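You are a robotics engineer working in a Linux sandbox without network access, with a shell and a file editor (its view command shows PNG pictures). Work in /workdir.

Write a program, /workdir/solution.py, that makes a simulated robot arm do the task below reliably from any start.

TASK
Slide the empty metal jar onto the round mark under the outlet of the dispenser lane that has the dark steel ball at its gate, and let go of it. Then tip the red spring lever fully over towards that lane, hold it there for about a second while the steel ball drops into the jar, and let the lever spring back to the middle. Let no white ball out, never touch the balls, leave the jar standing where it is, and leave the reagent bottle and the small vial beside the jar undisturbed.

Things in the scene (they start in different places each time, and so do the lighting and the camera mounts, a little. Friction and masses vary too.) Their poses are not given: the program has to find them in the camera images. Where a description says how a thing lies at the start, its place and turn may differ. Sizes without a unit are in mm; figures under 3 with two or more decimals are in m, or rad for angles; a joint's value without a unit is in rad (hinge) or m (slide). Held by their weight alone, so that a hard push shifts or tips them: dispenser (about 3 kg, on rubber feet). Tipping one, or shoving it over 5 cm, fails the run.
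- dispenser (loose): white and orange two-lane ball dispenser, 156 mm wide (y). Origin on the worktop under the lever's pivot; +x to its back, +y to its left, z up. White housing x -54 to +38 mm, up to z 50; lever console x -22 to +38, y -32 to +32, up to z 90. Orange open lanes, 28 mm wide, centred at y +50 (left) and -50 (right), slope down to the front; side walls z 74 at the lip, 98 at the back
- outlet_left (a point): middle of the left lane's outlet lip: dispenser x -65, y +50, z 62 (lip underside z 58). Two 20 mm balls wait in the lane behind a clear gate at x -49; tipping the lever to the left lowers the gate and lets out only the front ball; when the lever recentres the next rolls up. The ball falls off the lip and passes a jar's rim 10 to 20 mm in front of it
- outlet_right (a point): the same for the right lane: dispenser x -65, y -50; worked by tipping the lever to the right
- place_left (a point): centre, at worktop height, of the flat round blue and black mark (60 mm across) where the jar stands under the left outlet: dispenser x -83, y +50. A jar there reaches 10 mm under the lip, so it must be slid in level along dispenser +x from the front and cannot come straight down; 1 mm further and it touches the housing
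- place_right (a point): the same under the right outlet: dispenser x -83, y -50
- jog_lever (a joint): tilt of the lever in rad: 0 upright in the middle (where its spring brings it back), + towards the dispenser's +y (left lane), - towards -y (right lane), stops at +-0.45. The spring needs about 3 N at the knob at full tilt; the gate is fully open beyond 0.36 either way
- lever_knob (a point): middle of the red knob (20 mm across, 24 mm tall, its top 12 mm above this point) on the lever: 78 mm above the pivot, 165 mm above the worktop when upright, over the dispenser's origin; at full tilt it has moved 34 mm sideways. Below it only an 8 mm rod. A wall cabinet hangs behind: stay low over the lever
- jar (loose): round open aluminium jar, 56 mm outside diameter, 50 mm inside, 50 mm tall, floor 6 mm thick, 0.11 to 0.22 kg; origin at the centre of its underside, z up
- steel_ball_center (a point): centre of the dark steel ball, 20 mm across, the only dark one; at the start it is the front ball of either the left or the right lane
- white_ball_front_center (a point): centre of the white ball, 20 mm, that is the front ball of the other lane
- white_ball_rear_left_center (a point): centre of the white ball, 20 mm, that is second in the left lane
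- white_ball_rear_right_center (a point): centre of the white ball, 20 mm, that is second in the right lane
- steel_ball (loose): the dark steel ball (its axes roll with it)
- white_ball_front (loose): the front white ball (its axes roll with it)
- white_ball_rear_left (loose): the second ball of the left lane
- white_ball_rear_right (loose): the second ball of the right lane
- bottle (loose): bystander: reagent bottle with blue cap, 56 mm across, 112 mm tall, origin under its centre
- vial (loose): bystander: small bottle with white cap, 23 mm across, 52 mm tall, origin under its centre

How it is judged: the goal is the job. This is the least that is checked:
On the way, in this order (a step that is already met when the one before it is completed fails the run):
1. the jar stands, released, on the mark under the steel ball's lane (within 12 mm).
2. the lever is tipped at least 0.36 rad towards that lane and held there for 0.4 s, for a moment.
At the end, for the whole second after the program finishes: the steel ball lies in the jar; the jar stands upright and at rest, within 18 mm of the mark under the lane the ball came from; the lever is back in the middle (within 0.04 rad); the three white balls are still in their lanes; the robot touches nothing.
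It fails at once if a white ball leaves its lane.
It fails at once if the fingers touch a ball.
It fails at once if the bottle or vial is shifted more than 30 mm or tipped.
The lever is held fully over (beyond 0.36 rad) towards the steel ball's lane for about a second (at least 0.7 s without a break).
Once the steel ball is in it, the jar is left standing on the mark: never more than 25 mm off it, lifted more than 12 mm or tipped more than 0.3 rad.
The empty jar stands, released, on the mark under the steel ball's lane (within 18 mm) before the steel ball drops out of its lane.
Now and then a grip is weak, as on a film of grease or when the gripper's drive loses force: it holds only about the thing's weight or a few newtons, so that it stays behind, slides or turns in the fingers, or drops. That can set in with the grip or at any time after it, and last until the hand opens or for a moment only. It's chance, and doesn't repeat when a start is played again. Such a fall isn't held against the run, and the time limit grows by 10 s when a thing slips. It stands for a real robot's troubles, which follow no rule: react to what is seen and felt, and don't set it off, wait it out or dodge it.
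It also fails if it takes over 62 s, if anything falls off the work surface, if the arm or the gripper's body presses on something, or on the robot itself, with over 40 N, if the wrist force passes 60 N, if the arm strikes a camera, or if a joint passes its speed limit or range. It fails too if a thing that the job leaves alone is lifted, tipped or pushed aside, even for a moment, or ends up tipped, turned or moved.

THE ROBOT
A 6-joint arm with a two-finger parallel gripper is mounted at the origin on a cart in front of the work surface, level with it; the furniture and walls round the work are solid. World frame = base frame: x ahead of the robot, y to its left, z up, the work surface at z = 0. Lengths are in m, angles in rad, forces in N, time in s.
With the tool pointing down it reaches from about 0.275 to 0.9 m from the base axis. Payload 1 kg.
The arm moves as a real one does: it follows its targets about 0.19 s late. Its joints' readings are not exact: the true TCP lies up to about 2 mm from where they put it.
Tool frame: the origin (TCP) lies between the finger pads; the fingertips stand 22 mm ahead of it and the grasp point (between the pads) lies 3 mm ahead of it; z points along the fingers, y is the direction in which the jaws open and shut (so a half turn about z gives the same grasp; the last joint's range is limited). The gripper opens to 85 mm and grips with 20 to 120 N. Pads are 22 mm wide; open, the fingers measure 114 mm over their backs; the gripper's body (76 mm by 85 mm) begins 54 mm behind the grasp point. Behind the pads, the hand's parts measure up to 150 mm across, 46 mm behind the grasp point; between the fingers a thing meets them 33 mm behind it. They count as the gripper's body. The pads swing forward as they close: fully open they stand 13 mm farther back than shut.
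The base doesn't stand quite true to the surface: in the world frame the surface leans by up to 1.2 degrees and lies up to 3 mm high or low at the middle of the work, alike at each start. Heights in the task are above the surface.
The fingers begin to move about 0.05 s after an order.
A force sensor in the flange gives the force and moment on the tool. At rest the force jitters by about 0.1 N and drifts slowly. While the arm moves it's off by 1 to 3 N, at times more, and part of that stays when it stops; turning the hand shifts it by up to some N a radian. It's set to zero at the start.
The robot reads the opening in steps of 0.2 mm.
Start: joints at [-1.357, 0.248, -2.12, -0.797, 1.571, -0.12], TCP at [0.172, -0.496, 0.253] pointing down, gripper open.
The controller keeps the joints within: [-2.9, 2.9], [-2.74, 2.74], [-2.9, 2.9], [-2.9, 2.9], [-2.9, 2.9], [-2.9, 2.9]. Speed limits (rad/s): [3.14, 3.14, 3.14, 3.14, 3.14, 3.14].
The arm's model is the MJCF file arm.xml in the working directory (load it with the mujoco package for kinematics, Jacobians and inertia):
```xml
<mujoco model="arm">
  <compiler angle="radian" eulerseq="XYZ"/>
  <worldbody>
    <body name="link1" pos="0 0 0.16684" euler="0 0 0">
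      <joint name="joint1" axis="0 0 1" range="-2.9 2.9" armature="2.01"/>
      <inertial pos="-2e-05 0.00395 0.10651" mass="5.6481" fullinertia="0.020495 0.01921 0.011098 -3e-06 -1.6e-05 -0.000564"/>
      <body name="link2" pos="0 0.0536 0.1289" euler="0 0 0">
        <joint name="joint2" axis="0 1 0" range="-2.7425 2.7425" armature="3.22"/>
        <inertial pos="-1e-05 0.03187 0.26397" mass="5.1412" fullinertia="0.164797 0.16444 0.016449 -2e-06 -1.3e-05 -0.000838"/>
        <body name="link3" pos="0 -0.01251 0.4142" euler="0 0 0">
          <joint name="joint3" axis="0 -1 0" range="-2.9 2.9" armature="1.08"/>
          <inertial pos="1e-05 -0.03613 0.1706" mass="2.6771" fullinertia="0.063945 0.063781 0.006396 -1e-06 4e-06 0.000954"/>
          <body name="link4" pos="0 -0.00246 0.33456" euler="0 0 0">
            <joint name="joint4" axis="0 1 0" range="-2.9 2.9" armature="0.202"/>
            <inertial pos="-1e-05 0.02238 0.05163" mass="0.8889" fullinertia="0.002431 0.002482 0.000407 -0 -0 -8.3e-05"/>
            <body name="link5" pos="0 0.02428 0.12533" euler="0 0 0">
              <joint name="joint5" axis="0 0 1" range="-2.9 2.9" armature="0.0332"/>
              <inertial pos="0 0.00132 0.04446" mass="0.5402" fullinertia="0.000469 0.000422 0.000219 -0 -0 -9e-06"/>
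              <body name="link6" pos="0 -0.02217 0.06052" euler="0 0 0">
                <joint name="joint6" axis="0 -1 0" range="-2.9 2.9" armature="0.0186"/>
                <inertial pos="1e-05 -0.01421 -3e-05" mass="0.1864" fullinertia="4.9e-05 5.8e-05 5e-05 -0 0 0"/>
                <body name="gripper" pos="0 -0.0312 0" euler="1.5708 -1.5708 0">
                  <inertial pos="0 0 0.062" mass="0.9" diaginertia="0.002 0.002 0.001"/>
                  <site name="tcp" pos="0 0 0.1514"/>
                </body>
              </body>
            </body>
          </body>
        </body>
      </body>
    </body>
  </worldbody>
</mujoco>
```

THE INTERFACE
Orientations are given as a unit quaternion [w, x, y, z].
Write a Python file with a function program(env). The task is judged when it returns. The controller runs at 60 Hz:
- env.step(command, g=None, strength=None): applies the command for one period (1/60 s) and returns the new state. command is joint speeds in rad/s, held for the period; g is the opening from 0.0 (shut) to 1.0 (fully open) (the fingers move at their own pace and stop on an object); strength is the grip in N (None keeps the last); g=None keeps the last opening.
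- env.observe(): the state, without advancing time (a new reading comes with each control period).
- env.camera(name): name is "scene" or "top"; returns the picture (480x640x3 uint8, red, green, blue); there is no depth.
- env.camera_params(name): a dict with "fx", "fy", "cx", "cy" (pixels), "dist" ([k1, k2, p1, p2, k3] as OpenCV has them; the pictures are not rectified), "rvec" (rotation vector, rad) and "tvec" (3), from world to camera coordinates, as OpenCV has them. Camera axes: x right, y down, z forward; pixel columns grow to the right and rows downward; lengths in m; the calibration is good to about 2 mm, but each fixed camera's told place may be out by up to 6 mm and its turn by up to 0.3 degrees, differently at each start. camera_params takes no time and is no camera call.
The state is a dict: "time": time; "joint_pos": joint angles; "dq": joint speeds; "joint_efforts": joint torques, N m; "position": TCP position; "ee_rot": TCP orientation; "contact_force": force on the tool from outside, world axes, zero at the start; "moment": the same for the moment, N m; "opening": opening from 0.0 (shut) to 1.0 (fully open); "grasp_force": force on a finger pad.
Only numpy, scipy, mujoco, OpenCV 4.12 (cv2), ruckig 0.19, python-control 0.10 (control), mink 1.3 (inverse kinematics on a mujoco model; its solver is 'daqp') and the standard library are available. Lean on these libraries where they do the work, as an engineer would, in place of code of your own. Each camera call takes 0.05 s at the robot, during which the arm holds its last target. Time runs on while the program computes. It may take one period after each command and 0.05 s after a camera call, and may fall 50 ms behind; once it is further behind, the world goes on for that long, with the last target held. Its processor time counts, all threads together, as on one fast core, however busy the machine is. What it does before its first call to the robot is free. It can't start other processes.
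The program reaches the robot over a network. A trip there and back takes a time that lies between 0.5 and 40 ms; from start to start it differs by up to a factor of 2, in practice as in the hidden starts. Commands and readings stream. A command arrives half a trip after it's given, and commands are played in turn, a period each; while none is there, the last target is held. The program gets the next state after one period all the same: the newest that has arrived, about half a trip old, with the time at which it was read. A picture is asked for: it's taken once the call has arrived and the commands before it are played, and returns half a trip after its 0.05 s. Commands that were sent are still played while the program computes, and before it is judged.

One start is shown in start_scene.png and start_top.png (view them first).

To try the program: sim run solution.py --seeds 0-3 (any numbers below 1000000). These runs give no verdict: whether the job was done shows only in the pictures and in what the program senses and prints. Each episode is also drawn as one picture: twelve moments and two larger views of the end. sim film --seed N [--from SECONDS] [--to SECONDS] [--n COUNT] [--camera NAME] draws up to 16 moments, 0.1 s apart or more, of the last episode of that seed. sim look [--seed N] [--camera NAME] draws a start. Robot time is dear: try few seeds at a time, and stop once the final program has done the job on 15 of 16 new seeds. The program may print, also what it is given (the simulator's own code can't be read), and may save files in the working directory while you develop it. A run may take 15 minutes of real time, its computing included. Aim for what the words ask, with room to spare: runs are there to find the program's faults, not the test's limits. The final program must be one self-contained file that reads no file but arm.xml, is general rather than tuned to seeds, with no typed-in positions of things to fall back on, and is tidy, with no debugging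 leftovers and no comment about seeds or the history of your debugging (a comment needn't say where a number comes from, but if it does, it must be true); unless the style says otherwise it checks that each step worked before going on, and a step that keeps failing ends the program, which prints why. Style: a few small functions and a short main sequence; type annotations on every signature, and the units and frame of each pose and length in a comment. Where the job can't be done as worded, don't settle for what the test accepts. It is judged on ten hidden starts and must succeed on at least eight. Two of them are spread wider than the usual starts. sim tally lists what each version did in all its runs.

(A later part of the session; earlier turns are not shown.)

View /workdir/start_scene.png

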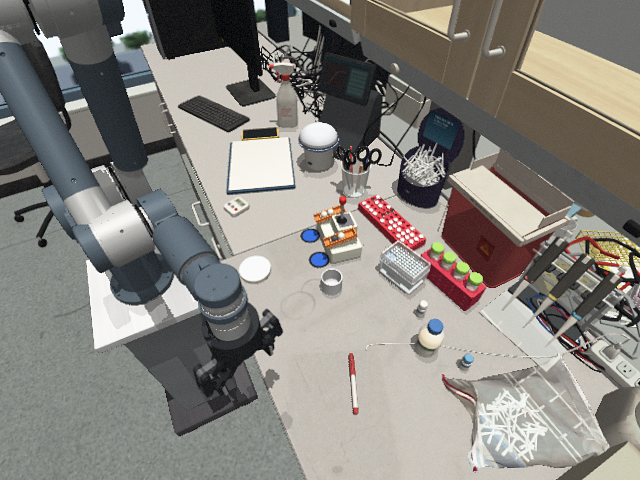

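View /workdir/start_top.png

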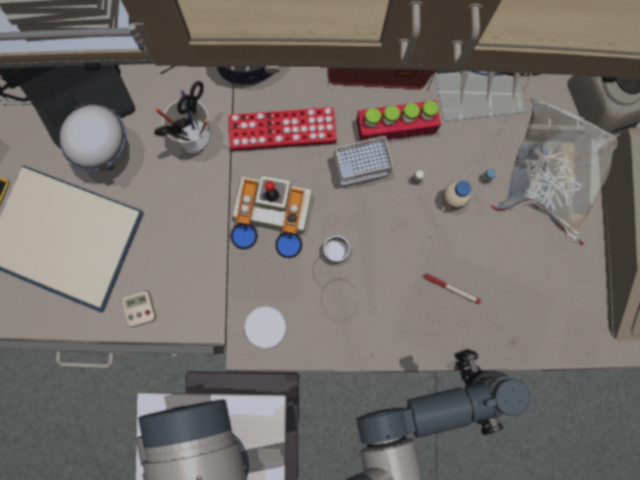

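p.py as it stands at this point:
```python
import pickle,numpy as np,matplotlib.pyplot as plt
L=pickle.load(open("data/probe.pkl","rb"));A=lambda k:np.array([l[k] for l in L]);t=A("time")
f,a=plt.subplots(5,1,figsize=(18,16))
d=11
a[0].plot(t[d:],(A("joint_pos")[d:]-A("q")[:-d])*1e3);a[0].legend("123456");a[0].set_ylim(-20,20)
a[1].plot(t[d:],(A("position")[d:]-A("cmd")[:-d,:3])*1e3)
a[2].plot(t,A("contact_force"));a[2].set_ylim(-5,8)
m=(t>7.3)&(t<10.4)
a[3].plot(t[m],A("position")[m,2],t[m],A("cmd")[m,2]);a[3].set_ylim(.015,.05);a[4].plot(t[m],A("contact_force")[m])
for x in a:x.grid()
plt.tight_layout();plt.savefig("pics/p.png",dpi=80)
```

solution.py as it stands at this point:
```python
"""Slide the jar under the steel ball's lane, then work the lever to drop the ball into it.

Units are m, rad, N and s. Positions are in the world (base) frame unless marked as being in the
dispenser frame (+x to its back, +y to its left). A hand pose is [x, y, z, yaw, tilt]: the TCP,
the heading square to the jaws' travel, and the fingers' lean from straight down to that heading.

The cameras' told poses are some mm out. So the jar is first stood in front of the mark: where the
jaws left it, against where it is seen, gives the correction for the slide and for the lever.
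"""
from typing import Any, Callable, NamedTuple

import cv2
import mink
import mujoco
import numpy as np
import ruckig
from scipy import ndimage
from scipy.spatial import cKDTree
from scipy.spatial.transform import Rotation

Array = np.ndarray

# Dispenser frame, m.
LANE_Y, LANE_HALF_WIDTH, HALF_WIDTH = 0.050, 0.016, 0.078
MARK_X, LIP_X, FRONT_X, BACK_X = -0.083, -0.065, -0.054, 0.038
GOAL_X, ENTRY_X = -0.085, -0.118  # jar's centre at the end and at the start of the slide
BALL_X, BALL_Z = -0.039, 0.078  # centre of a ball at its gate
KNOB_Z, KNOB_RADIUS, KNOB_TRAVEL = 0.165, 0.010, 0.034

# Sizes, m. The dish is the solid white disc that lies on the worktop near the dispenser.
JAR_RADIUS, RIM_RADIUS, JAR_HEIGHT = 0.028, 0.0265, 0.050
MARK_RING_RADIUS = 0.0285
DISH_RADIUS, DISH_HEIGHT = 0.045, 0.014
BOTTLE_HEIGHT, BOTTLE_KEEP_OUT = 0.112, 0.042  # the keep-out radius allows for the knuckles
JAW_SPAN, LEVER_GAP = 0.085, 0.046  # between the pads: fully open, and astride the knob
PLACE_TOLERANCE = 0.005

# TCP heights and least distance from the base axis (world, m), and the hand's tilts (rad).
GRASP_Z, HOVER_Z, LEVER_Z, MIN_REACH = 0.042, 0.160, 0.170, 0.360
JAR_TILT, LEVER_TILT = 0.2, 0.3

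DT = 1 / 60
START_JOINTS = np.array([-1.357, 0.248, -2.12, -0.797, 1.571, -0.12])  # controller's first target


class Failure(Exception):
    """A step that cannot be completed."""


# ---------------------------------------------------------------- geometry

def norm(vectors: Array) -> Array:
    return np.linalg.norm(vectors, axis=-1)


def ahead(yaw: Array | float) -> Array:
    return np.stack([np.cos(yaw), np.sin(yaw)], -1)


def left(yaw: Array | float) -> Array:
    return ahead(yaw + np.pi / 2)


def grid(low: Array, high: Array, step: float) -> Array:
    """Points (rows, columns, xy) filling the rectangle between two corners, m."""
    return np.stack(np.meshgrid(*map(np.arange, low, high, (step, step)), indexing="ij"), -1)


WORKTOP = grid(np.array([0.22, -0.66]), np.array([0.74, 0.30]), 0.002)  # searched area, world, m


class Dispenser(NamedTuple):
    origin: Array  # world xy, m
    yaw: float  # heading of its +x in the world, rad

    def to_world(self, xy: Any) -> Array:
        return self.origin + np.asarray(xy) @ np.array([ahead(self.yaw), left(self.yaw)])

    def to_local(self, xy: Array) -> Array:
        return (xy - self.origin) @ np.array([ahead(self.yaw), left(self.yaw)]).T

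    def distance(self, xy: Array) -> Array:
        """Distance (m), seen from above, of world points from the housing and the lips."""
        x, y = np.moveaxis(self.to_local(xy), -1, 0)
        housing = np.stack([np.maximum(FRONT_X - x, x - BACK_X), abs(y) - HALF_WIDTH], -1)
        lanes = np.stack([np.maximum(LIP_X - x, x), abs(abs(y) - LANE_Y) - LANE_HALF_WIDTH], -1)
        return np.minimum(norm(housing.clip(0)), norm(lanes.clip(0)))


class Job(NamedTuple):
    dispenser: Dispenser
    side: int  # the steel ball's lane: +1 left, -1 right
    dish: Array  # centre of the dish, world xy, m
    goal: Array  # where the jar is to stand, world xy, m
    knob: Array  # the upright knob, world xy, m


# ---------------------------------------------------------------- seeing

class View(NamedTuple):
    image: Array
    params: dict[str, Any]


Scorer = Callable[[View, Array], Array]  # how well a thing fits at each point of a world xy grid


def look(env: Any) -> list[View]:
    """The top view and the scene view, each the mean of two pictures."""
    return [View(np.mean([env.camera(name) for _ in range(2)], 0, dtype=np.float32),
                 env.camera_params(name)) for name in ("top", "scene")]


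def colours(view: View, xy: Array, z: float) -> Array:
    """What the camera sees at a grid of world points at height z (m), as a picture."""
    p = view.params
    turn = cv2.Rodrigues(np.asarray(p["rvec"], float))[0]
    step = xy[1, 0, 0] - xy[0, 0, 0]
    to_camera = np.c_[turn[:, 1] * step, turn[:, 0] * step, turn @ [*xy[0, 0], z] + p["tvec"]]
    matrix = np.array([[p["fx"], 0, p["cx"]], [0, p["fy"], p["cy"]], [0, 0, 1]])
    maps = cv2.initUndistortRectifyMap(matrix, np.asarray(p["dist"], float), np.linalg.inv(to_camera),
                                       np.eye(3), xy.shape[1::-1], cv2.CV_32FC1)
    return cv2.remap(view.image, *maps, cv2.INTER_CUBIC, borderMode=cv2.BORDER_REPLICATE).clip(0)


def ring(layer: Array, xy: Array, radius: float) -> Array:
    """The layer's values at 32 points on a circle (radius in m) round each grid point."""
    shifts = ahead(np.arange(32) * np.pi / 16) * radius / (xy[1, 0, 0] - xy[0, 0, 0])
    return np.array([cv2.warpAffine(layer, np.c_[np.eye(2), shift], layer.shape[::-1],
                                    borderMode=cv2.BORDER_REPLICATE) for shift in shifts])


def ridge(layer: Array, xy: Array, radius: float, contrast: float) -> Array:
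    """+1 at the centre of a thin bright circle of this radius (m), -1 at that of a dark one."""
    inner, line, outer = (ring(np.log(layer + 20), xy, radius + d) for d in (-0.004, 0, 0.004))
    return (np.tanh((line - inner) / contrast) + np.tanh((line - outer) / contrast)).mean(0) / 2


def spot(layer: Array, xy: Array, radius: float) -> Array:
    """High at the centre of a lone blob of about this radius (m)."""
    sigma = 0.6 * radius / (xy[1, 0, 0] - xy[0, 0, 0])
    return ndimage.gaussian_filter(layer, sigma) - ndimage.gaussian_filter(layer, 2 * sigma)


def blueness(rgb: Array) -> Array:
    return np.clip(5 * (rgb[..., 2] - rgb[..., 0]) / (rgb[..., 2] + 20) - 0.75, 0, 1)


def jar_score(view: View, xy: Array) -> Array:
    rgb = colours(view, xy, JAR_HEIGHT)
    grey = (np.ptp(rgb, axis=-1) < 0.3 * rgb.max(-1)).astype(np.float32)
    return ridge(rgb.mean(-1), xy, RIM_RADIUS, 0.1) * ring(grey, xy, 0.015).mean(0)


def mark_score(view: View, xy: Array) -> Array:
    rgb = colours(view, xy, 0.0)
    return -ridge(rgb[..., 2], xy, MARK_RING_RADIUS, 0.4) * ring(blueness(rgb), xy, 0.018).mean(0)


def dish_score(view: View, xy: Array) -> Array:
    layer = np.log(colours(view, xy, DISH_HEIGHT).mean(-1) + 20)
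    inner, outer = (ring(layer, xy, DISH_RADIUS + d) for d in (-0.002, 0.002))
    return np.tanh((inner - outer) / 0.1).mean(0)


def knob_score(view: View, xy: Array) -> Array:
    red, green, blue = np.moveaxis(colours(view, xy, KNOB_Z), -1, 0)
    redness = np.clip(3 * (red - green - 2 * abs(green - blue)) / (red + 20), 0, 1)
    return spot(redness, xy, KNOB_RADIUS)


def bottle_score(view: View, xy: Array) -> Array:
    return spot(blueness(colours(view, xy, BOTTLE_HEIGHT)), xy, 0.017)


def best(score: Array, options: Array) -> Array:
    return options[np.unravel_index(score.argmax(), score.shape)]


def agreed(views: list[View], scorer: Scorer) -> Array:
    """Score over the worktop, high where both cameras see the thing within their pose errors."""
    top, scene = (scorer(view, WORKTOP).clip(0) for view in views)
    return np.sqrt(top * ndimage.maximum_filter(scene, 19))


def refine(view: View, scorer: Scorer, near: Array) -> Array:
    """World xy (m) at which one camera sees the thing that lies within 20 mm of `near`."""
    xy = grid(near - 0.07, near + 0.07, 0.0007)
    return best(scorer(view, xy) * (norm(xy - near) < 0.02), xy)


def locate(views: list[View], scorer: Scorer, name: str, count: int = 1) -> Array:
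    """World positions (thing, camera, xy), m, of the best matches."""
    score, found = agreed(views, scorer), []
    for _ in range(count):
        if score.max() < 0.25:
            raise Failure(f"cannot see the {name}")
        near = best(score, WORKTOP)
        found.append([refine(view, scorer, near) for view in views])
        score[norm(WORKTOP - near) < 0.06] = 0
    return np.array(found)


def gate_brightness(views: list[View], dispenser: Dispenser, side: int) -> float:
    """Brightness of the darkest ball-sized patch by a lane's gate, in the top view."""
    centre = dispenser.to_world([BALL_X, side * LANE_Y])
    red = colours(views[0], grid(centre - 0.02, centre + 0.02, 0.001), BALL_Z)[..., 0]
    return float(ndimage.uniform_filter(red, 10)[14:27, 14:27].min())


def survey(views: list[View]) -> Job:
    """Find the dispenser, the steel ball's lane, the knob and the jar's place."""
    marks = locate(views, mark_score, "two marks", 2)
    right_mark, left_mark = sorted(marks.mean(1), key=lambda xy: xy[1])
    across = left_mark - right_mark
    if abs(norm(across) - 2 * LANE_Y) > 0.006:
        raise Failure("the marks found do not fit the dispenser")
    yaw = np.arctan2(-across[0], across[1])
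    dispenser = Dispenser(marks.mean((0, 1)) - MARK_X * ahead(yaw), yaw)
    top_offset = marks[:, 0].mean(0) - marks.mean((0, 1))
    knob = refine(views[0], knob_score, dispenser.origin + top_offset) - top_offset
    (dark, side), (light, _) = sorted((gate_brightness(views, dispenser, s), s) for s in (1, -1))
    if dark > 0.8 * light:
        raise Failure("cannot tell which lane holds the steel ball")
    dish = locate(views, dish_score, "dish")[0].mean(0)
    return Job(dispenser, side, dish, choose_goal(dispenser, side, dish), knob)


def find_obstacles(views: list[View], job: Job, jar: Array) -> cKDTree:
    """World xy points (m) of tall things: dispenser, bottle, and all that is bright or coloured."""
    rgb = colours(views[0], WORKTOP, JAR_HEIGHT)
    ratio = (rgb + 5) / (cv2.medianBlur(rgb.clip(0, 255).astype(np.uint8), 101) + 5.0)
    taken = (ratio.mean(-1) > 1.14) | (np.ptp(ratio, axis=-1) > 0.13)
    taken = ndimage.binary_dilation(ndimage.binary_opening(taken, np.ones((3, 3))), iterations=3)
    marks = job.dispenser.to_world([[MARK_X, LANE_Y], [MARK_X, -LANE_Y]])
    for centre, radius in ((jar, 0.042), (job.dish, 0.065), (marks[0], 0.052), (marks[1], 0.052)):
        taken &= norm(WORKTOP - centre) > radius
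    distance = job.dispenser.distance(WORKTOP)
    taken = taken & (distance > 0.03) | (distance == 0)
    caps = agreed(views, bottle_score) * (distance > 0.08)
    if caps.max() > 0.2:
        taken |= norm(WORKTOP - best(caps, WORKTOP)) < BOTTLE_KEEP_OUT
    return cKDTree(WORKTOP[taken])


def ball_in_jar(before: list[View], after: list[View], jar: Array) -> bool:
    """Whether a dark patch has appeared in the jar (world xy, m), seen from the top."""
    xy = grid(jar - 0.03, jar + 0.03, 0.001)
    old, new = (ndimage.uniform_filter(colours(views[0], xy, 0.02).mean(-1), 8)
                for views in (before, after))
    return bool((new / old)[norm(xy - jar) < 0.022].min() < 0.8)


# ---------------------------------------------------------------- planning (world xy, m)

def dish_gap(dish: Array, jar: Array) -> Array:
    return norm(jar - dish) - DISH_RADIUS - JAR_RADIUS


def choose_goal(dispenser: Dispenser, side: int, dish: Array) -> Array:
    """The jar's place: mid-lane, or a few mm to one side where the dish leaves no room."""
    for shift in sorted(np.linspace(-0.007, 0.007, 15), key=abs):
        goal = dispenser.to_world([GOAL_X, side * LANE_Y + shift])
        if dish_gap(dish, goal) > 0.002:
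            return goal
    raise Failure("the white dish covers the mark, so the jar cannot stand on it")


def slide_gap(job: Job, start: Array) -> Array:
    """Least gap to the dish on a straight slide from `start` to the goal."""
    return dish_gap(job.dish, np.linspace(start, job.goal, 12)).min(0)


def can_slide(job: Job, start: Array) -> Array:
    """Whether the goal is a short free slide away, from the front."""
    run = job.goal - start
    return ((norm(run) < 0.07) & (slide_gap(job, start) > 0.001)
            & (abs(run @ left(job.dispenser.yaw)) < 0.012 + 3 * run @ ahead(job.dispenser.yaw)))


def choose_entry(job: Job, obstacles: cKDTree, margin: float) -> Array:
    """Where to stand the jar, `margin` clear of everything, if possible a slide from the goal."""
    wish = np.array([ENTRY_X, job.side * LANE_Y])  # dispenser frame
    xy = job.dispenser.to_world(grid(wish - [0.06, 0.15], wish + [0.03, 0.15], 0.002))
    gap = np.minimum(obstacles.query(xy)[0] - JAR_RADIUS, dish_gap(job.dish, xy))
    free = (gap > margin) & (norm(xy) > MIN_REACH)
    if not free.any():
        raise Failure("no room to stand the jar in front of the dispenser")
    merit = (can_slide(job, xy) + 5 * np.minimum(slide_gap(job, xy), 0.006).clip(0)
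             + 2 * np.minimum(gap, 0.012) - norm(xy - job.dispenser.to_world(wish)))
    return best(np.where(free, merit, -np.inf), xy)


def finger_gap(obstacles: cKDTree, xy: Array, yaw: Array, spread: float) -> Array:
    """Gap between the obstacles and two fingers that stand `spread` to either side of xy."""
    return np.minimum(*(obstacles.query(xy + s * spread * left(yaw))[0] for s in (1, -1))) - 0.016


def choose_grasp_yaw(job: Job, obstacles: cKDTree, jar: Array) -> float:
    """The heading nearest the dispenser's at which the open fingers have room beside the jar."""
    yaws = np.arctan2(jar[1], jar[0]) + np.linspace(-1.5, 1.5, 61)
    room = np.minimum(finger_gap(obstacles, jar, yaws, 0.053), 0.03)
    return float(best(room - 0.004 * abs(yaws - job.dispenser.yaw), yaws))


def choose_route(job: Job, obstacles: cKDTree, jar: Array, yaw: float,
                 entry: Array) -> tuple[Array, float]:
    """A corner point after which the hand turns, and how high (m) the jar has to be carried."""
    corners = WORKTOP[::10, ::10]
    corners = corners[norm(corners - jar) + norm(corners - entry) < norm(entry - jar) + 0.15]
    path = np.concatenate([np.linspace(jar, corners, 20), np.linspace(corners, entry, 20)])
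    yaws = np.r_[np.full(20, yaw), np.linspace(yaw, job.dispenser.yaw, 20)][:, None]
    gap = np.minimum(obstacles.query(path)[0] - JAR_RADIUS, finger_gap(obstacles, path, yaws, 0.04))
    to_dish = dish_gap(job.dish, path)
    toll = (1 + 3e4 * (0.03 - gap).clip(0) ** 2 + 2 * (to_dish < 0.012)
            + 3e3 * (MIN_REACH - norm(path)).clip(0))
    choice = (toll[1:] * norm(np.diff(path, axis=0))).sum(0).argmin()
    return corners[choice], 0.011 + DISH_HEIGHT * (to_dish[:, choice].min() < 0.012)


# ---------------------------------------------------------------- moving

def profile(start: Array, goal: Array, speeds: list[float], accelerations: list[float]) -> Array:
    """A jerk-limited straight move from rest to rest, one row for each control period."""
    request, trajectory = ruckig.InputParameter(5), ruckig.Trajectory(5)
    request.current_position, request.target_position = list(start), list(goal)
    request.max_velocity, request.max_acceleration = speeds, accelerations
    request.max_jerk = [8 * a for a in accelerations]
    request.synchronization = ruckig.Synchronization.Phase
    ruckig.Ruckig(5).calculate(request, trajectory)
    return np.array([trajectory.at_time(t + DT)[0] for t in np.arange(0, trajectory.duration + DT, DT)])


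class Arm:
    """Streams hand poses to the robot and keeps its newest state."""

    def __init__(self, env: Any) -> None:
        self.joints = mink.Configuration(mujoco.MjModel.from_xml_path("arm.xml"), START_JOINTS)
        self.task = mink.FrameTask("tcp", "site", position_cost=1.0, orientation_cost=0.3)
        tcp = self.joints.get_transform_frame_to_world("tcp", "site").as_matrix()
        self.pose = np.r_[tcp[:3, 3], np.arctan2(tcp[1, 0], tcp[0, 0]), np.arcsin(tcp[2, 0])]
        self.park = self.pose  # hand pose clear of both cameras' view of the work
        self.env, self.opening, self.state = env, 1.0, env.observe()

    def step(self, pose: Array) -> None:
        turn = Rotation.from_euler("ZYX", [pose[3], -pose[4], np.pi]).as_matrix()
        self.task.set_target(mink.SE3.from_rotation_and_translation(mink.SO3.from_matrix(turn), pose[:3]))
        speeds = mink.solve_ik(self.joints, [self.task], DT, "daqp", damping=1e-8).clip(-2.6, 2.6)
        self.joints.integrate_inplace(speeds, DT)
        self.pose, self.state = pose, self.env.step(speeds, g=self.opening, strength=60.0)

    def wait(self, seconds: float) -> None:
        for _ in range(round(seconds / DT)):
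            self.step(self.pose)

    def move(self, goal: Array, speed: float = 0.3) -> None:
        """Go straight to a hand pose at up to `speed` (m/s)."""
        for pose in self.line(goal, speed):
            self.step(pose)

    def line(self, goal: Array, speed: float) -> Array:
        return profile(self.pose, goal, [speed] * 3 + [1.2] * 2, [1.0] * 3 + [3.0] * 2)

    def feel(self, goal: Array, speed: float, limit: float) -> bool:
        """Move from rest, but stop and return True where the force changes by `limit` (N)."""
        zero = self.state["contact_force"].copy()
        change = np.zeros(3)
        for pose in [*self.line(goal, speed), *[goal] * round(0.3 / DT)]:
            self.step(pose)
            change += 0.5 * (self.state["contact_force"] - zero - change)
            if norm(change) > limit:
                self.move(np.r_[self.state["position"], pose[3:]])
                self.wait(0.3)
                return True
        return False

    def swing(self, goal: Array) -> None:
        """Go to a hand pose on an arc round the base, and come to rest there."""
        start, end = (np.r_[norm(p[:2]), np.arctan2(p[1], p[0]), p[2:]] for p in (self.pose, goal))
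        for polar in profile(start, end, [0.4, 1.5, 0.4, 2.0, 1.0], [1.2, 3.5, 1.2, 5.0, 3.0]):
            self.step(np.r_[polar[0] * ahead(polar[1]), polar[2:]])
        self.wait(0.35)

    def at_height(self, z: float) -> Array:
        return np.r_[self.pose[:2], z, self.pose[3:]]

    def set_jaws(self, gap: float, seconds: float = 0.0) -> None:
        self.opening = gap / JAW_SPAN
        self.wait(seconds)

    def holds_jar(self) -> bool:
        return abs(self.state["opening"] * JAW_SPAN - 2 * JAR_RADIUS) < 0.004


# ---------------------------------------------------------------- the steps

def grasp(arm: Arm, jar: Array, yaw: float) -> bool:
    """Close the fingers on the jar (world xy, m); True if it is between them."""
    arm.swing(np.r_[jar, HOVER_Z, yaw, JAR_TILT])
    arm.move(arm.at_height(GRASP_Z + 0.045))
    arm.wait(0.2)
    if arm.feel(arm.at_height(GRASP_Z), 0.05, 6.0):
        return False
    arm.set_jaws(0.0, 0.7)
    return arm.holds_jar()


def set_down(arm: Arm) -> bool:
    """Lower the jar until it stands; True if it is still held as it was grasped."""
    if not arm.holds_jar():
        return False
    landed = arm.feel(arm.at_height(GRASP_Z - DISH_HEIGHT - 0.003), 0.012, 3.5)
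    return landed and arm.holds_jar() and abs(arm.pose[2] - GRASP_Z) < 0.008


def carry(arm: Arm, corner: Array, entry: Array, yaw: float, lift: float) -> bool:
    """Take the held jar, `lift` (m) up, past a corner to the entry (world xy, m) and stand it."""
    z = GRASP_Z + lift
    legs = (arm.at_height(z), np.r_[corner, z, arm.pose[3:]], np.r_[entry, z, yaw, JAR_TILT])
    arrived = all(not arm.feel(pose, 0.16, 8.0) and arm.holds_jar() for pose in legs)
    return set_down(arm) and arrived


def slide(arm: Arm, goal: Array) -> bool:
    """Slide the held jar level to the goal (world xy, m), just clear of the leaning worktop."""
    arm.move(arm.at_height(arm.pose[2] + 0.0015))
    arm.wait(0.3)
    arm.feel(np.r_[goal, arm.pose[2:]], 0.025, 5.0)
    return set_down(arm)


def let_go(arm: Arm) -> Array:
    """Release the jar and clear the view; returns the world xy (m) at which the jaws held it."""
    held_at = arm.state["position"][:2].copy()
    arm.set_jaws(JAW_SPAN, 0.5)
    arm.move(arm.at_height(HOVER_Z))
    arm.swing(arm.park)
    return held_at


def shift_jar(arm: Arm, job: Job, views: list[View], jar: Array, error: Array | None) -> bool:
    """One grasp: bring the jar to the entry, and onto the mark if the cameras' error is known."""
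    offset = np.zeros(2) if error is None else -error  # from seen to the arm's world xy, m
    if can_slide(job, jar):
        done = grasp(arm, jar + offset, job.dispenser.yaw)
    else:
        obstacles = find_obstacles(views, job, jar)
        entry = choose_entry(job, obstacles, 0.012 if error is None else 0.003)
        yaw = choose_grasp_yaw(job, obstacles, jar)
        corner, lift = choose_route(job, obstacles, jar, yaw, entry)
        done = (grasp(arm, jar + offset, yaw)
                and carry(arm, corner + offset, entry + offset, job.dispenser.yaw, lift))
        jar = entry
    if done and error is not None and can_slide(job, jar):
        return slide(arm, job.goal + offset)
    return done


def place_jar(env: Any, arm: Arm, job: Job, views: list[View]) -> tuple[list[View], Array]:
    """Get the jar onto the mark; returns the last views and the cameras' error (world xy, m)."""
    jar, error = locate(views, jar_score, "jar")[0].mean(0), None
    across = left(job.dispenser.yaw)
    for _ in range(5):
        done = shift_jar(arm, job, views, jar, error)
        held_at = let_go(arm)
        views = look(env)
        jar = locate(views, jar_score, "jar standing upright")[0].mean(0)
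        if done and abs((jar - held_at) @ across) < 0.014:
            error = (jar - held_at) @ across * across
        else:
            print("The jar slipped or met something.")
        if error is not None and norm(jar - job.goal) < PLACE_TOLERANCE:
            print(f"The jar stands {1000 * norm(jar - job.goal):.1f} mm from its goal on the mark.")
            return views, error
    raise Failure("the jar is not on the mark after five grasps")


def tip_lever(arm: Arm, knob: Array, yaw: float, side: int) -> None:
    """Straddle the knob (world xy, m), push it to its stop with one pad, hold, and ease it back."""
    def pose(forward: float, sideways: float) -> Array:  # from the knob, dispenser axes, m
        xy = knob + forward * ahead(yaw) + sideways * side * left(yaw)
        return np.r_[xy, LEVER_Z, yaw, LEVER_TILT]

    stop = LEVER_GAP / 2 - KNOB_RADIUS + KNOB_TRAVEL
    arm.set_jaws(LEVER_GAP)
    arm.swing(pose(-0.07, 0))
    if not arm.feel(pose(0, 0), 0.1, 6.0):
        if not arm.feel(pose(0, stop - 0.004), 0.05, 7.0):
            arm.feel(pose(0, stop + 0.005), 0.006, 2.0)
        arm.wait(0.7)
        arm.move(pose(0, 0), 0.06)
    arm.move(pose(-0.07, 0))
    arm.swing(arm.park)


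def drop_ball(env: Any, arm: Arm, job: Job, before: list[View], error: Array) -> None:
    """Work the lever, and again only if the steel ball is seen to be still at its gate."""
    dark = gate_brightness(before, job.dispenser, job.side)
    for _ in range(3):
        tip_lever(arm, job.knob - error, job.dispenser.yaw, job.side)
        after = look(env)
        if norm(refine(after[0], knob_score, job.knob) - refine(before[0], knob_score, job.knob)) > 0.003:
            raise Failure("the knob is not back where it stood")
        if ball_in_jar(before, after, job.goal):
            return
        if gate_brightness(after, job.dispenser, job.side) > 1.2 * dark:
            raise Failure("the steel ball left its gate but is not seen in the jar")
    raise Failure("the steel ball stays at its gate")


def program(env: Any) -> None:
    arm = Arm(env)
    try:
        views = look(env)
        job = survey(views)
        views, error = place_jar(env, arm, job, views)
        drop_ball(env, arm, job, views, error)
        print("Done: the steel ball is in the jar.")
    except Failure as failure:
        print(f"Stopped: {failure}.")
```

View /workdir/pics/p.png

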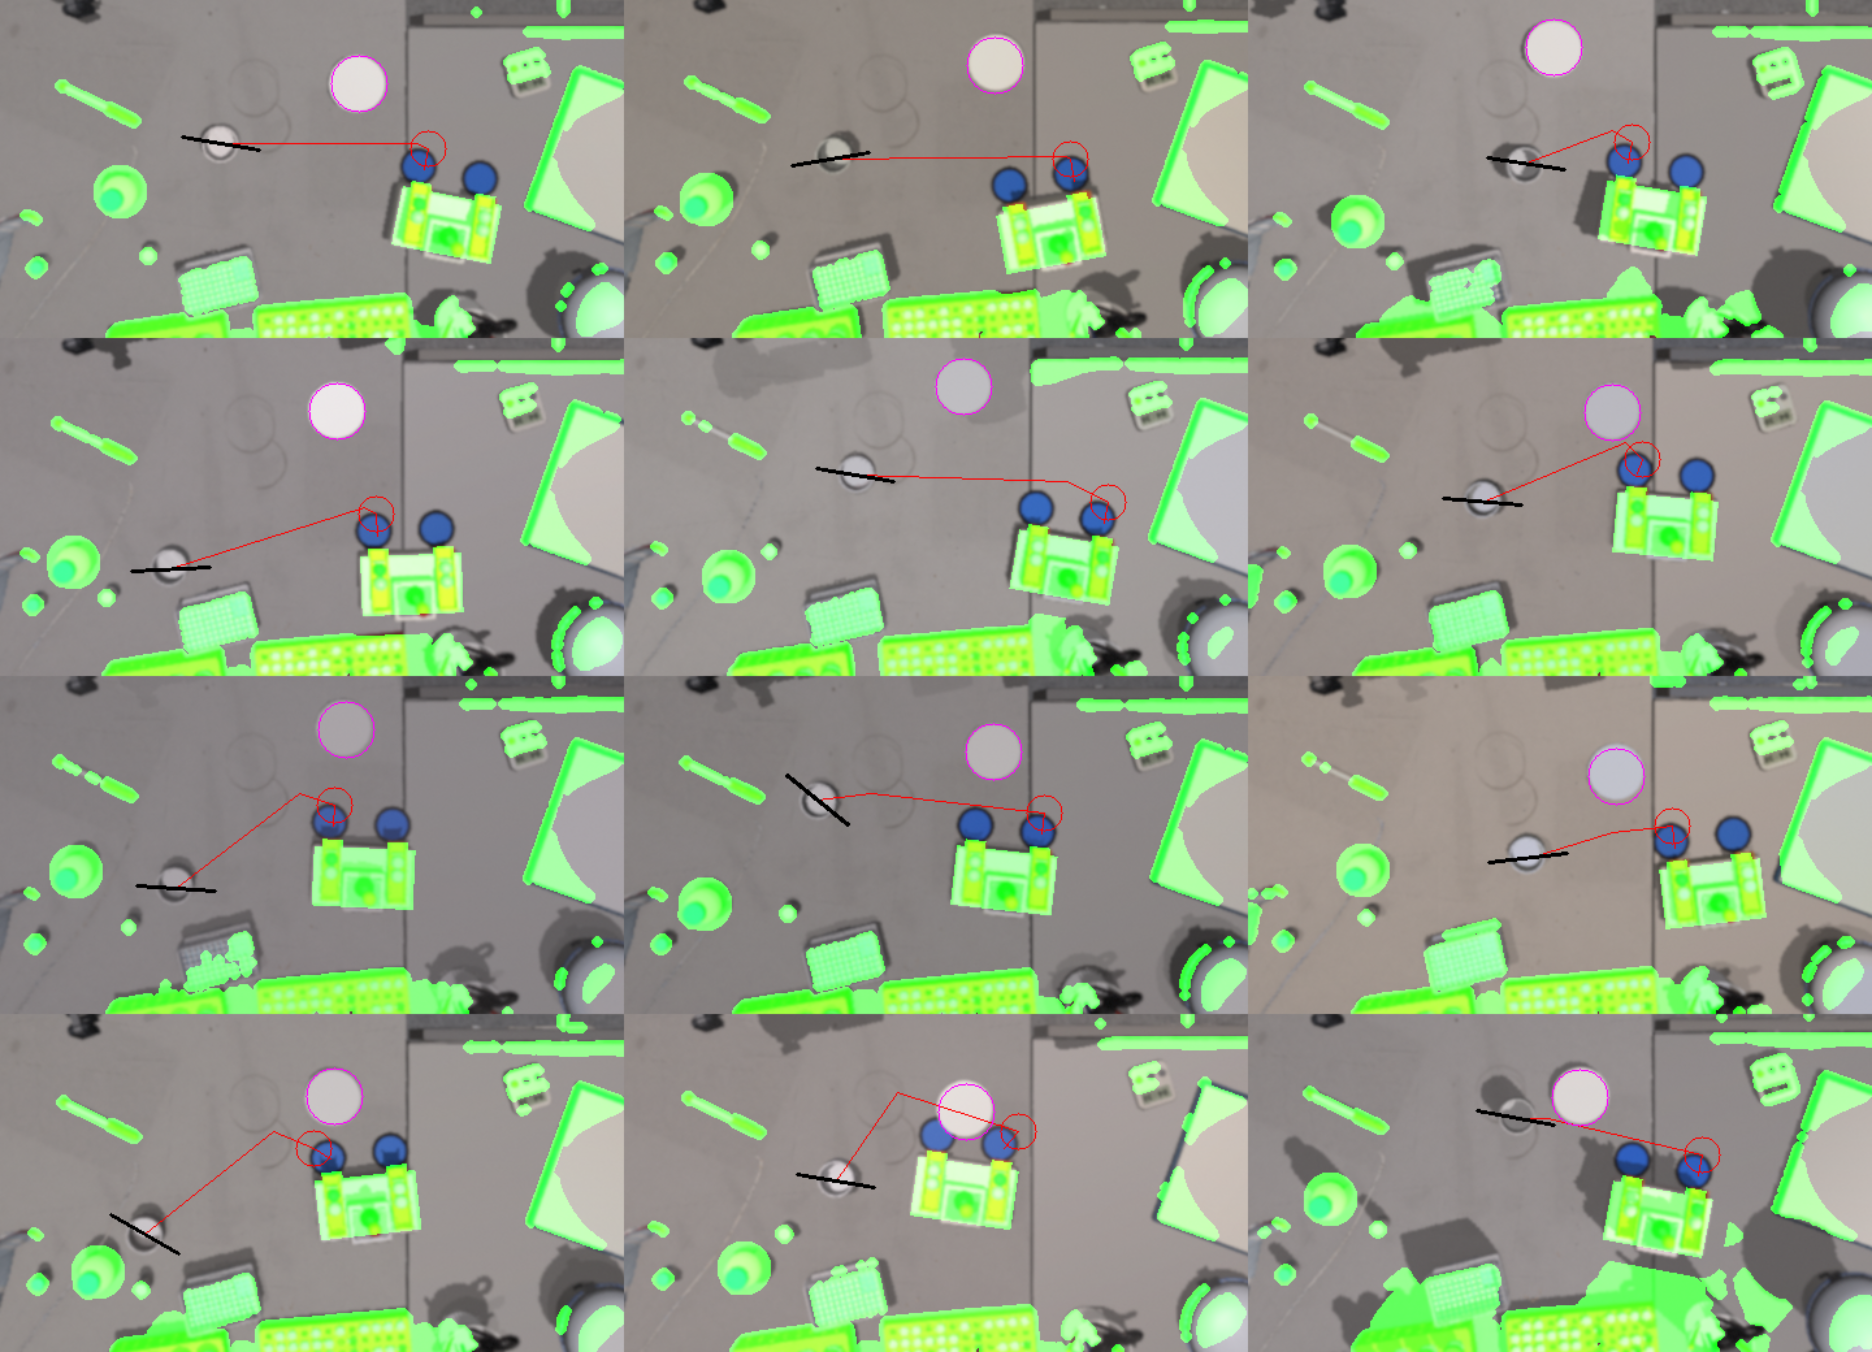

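```bash
cd /workdir; python3 - <<'E'
s=open("solution.py").read()
def r(a,b):
    global s
    assert s.count(a)==1,a
    s=s.replace(a,b)
r('''    dish = locate(views, dish_score, "dish")[0].mean(0)
''','''    discs, dish = agreed(views, dish_score), np.full(2, np.inf)
    if discs.max() > 0.5:
        dish = refine(views[0], dish_score, best(discs, WORKTOP)) - top_offset
''')
r("np.tanh((inner - outer) / 0.1)","np.tanh((inner - outer) / 0.13)")
r("# centre of the dish, world xy, m","# centre of the dish, world xy, m; infinite if there is none")
r('''    caps = agreed(views, bottle_score) * (distance > 0.08)
    if caps.max() > 0.2:
        taken |= norm(WORKTOP - best(caps, WORKTOP)) < BOTTLE_KEEP_OUT
''','''    caps = agreed(views, bottle_score) * (distance > 0.08)
    for cap in WORKTOP[(caps > 0.25) & (caps == ndimage.maximum_filter(caps, 21))]:
        taken |= norm(WORKTOP - cap) < BOTTLE_KEEP_OUT
''')
r('''    taken = (ratio.mean(-1) > 1.14) | (np.ptp(ratio, axis=-1) > 0.13)
''','''    taken = ndimage.binary_closing((ratio.mean(-1) > 1.13) | (np.ptp(ratio, axis=-1) > 0.1))
''')
r('''                self.move(np.r_[self.state["position"], pose[3:]])
''','''                here = np.r_[self.state["position"], pose[3:]]  # the target has run on past it
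                for back in np.linspace(pose, here, 3 + int(norm(here - pose) / 0.004))[1:]:
                    self.step(back)
''')
r("GRASP_Z + 0.045","GRASP_Z + 0.03");r("(GRASP_Z), 0.05, 6.0","(GRASP_Z), 0.03, 6.0");r("strength=60.0","strength=50.0")
r("    arm.wait(0.2)\n","    arm.wait(0.3)\n")
open("solution.py","w").write(s)
E
python3 t.py | cut -c1-110
cat > tail.py <<'E'

_program=program
def program(env):
    import pickle,time
    L=[];P=[]
    class E:
        def step(s,c,**k):
            st=env.step(c,**k);L.append(st);return st
        def observe(s):return env.observe()
        def camera(s,n):
            im=env.camera(n);P.append((n,env.observe()["time"],im));return im
        def camera_params(s,n):return env.camera_params(n)
    try:_program(E())
    finally:
        n=time.time_ns();pickle.dump(dict(L=L,P=P,p={c:env.camera_params(c) for c in("top","scene")}),open(f"data/r{n}.pkl","wb"));print("LOG",n)
E
cat > go.sh <<'E'
cat solution.py tail.py > logged.py; sim run logged.py --seeds $1 | tee out.txt | grep -v -E 'LOG|printed:'
awk '/^seed [0-9]+:/{s=$2} /LOG/{print s,$2}' out.txt | tr -d : | while read s n; do mv data/r$n.pkl data/run$s.pkl; done
E
cat > p.py <<'E'
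import pickle,sys,numpy as np,matplotlib.pyplot as plt
S=sys.argv[1:];f,a=plt.subplots(2*len(S),1,figsize=(20,6*len(S)))
for i,s in enumerate(S):
    L=pickle.load(open(f"data/run{s}.pkl","rb"))["L"];A=lambda k:np.array([l[k] for l in L]);t=A("time")
    a[2*i].plot(t,A("position")[:,2]*1e3,t,A("opening")*85,t,A("grasp_force"));a[2*i].set_ylim(0,100);a[2*i].set_title(s)
    a[2*i+1].plot(t,A("contact_force"));print(s,abs(A("joint_pos")).max(0))
for x in a:x.grid()
plt.tight_layout();plt.savefig("pics/p.png",dpi=80)
E
sh go.sh 0-1; python3 p.py 0 1
```

View /workdir/pics/p.png

```text
0 -1 [153, 72] jar 0.72/0.25 [-4.9  2.1] dish 0.93/0.38 [-4.9  1.4] bot 0.45/0.45 knob [-2.9  0.1] entry [-118
1 1 [72, 166] jar 0.60/0.29 [ 6.3 -5.6] dish 0.94/0.41 [  6.3 -10.5] bot 0.44/0.42 knob [-3.3  1.3] entry [-11
2 -1 [150, 70] jar 0.77/0.31 [-9.1  2.8] dish 0.91/0.45 [-7.7  0.7] bot 0.45/0.44 knob [-3.6  0.1] entry [-118
3 -1 [155, 69] jar 0.56/0.29 [-0.7  8.4] dish 0.96/0.44 [0. 0.] bot 0.45/0.43 knob [-2.   2.2] entry [-118.  -
4 1 [70, 151] jar 0.56/0.29 [1.4 0.7] dish 0.83/0.45 [ 0.  -4.2] bot 0.45/0.45 knob [-3.   0.9] entry [-118.  
5 -1 [154, 69] jar 0.63/0.28 [2.1 1.4] dish 0.74/0.47 [ 0.  -4.2] bot 0.45/0.44 knob [-3.5  0.4] entry [-110. 
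6 -1 [142, 71] jar 0.61/0.27 [1.4 9.1] dish 0.73/0.41 [0.7 2.8] bot 0.45/0.45 knob [-2.9  1.3] entry [-118.  -
7 1 [60, 135] jar 0.58/0.31 [-6.3  2.8] dish 0.84/0.43 [-4.9 -2.1] bot 0.45/0.45 knob [-3.6  0.3] entry [-118.
8 -1 [160, 70] jar 0.62/0.25 [4.2 2.1] dish 0.80/0.39 [ 4.9 -2.1] bot 0.44/0.43 knob [-2.6  1.7] entry [-118. 
9 -1 [144, 66] jar 0.66/0.31 [-9.1  5.6] dish 0.84/0.44 [-10.5   1.4] bot 0.45/0.39 knob [-2.6  1.7] entry [-1
10 1 [91, 189] jar 0.66/0.23 [3.5 4.9] dish 0.94/0.39 [2.1 2.1] bot 0.46/0.45 knob [-2.9  0.3] entry [-110.   
11 1 [65, 130] jar 0.80/0.32 [ 0.  -2.8] dish 0.96/0.48 [ 1.4 -3.5] bot 0.45/0.44 knob [-2.3  1. ] entry [-118
seed 0: ran (37.65 s, 1.75 s of it while the program computed)
  peaks (forces smoothed over 0.04 s; joint_speed as a share of its limit): {'wrist_N': 8.24, 'joint_speed': 0.48}
    The jar stands 0.9 mm from its goal on the mark.
    Done: the steel ball is in the jar.
seed 1: ran (37.77 s, 1.77 s of it while the program computed)
  peaks (forces smoothed over 0.04 s; joint_speed as a share of its limit): {'wrist_N': 8.82, 'joint_speed': 0.72}
    The jar stands 0.9 mm from its goal on the mark.
    Done: the steel ball is in the jar.
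seed 0 drawn, picture: /workdir/pics/film_15_0.png
seed 1 drawn, picture: /workdir/pics/film_15_1.png
2 run
0 [1.35701401 1.02479301 2.57862984 2.18506382 1.6852456  0.5996761 ]
1 [1.35701721 0.99523616 2.52637858 2.10162721 1.73587089 0.95873276]
```

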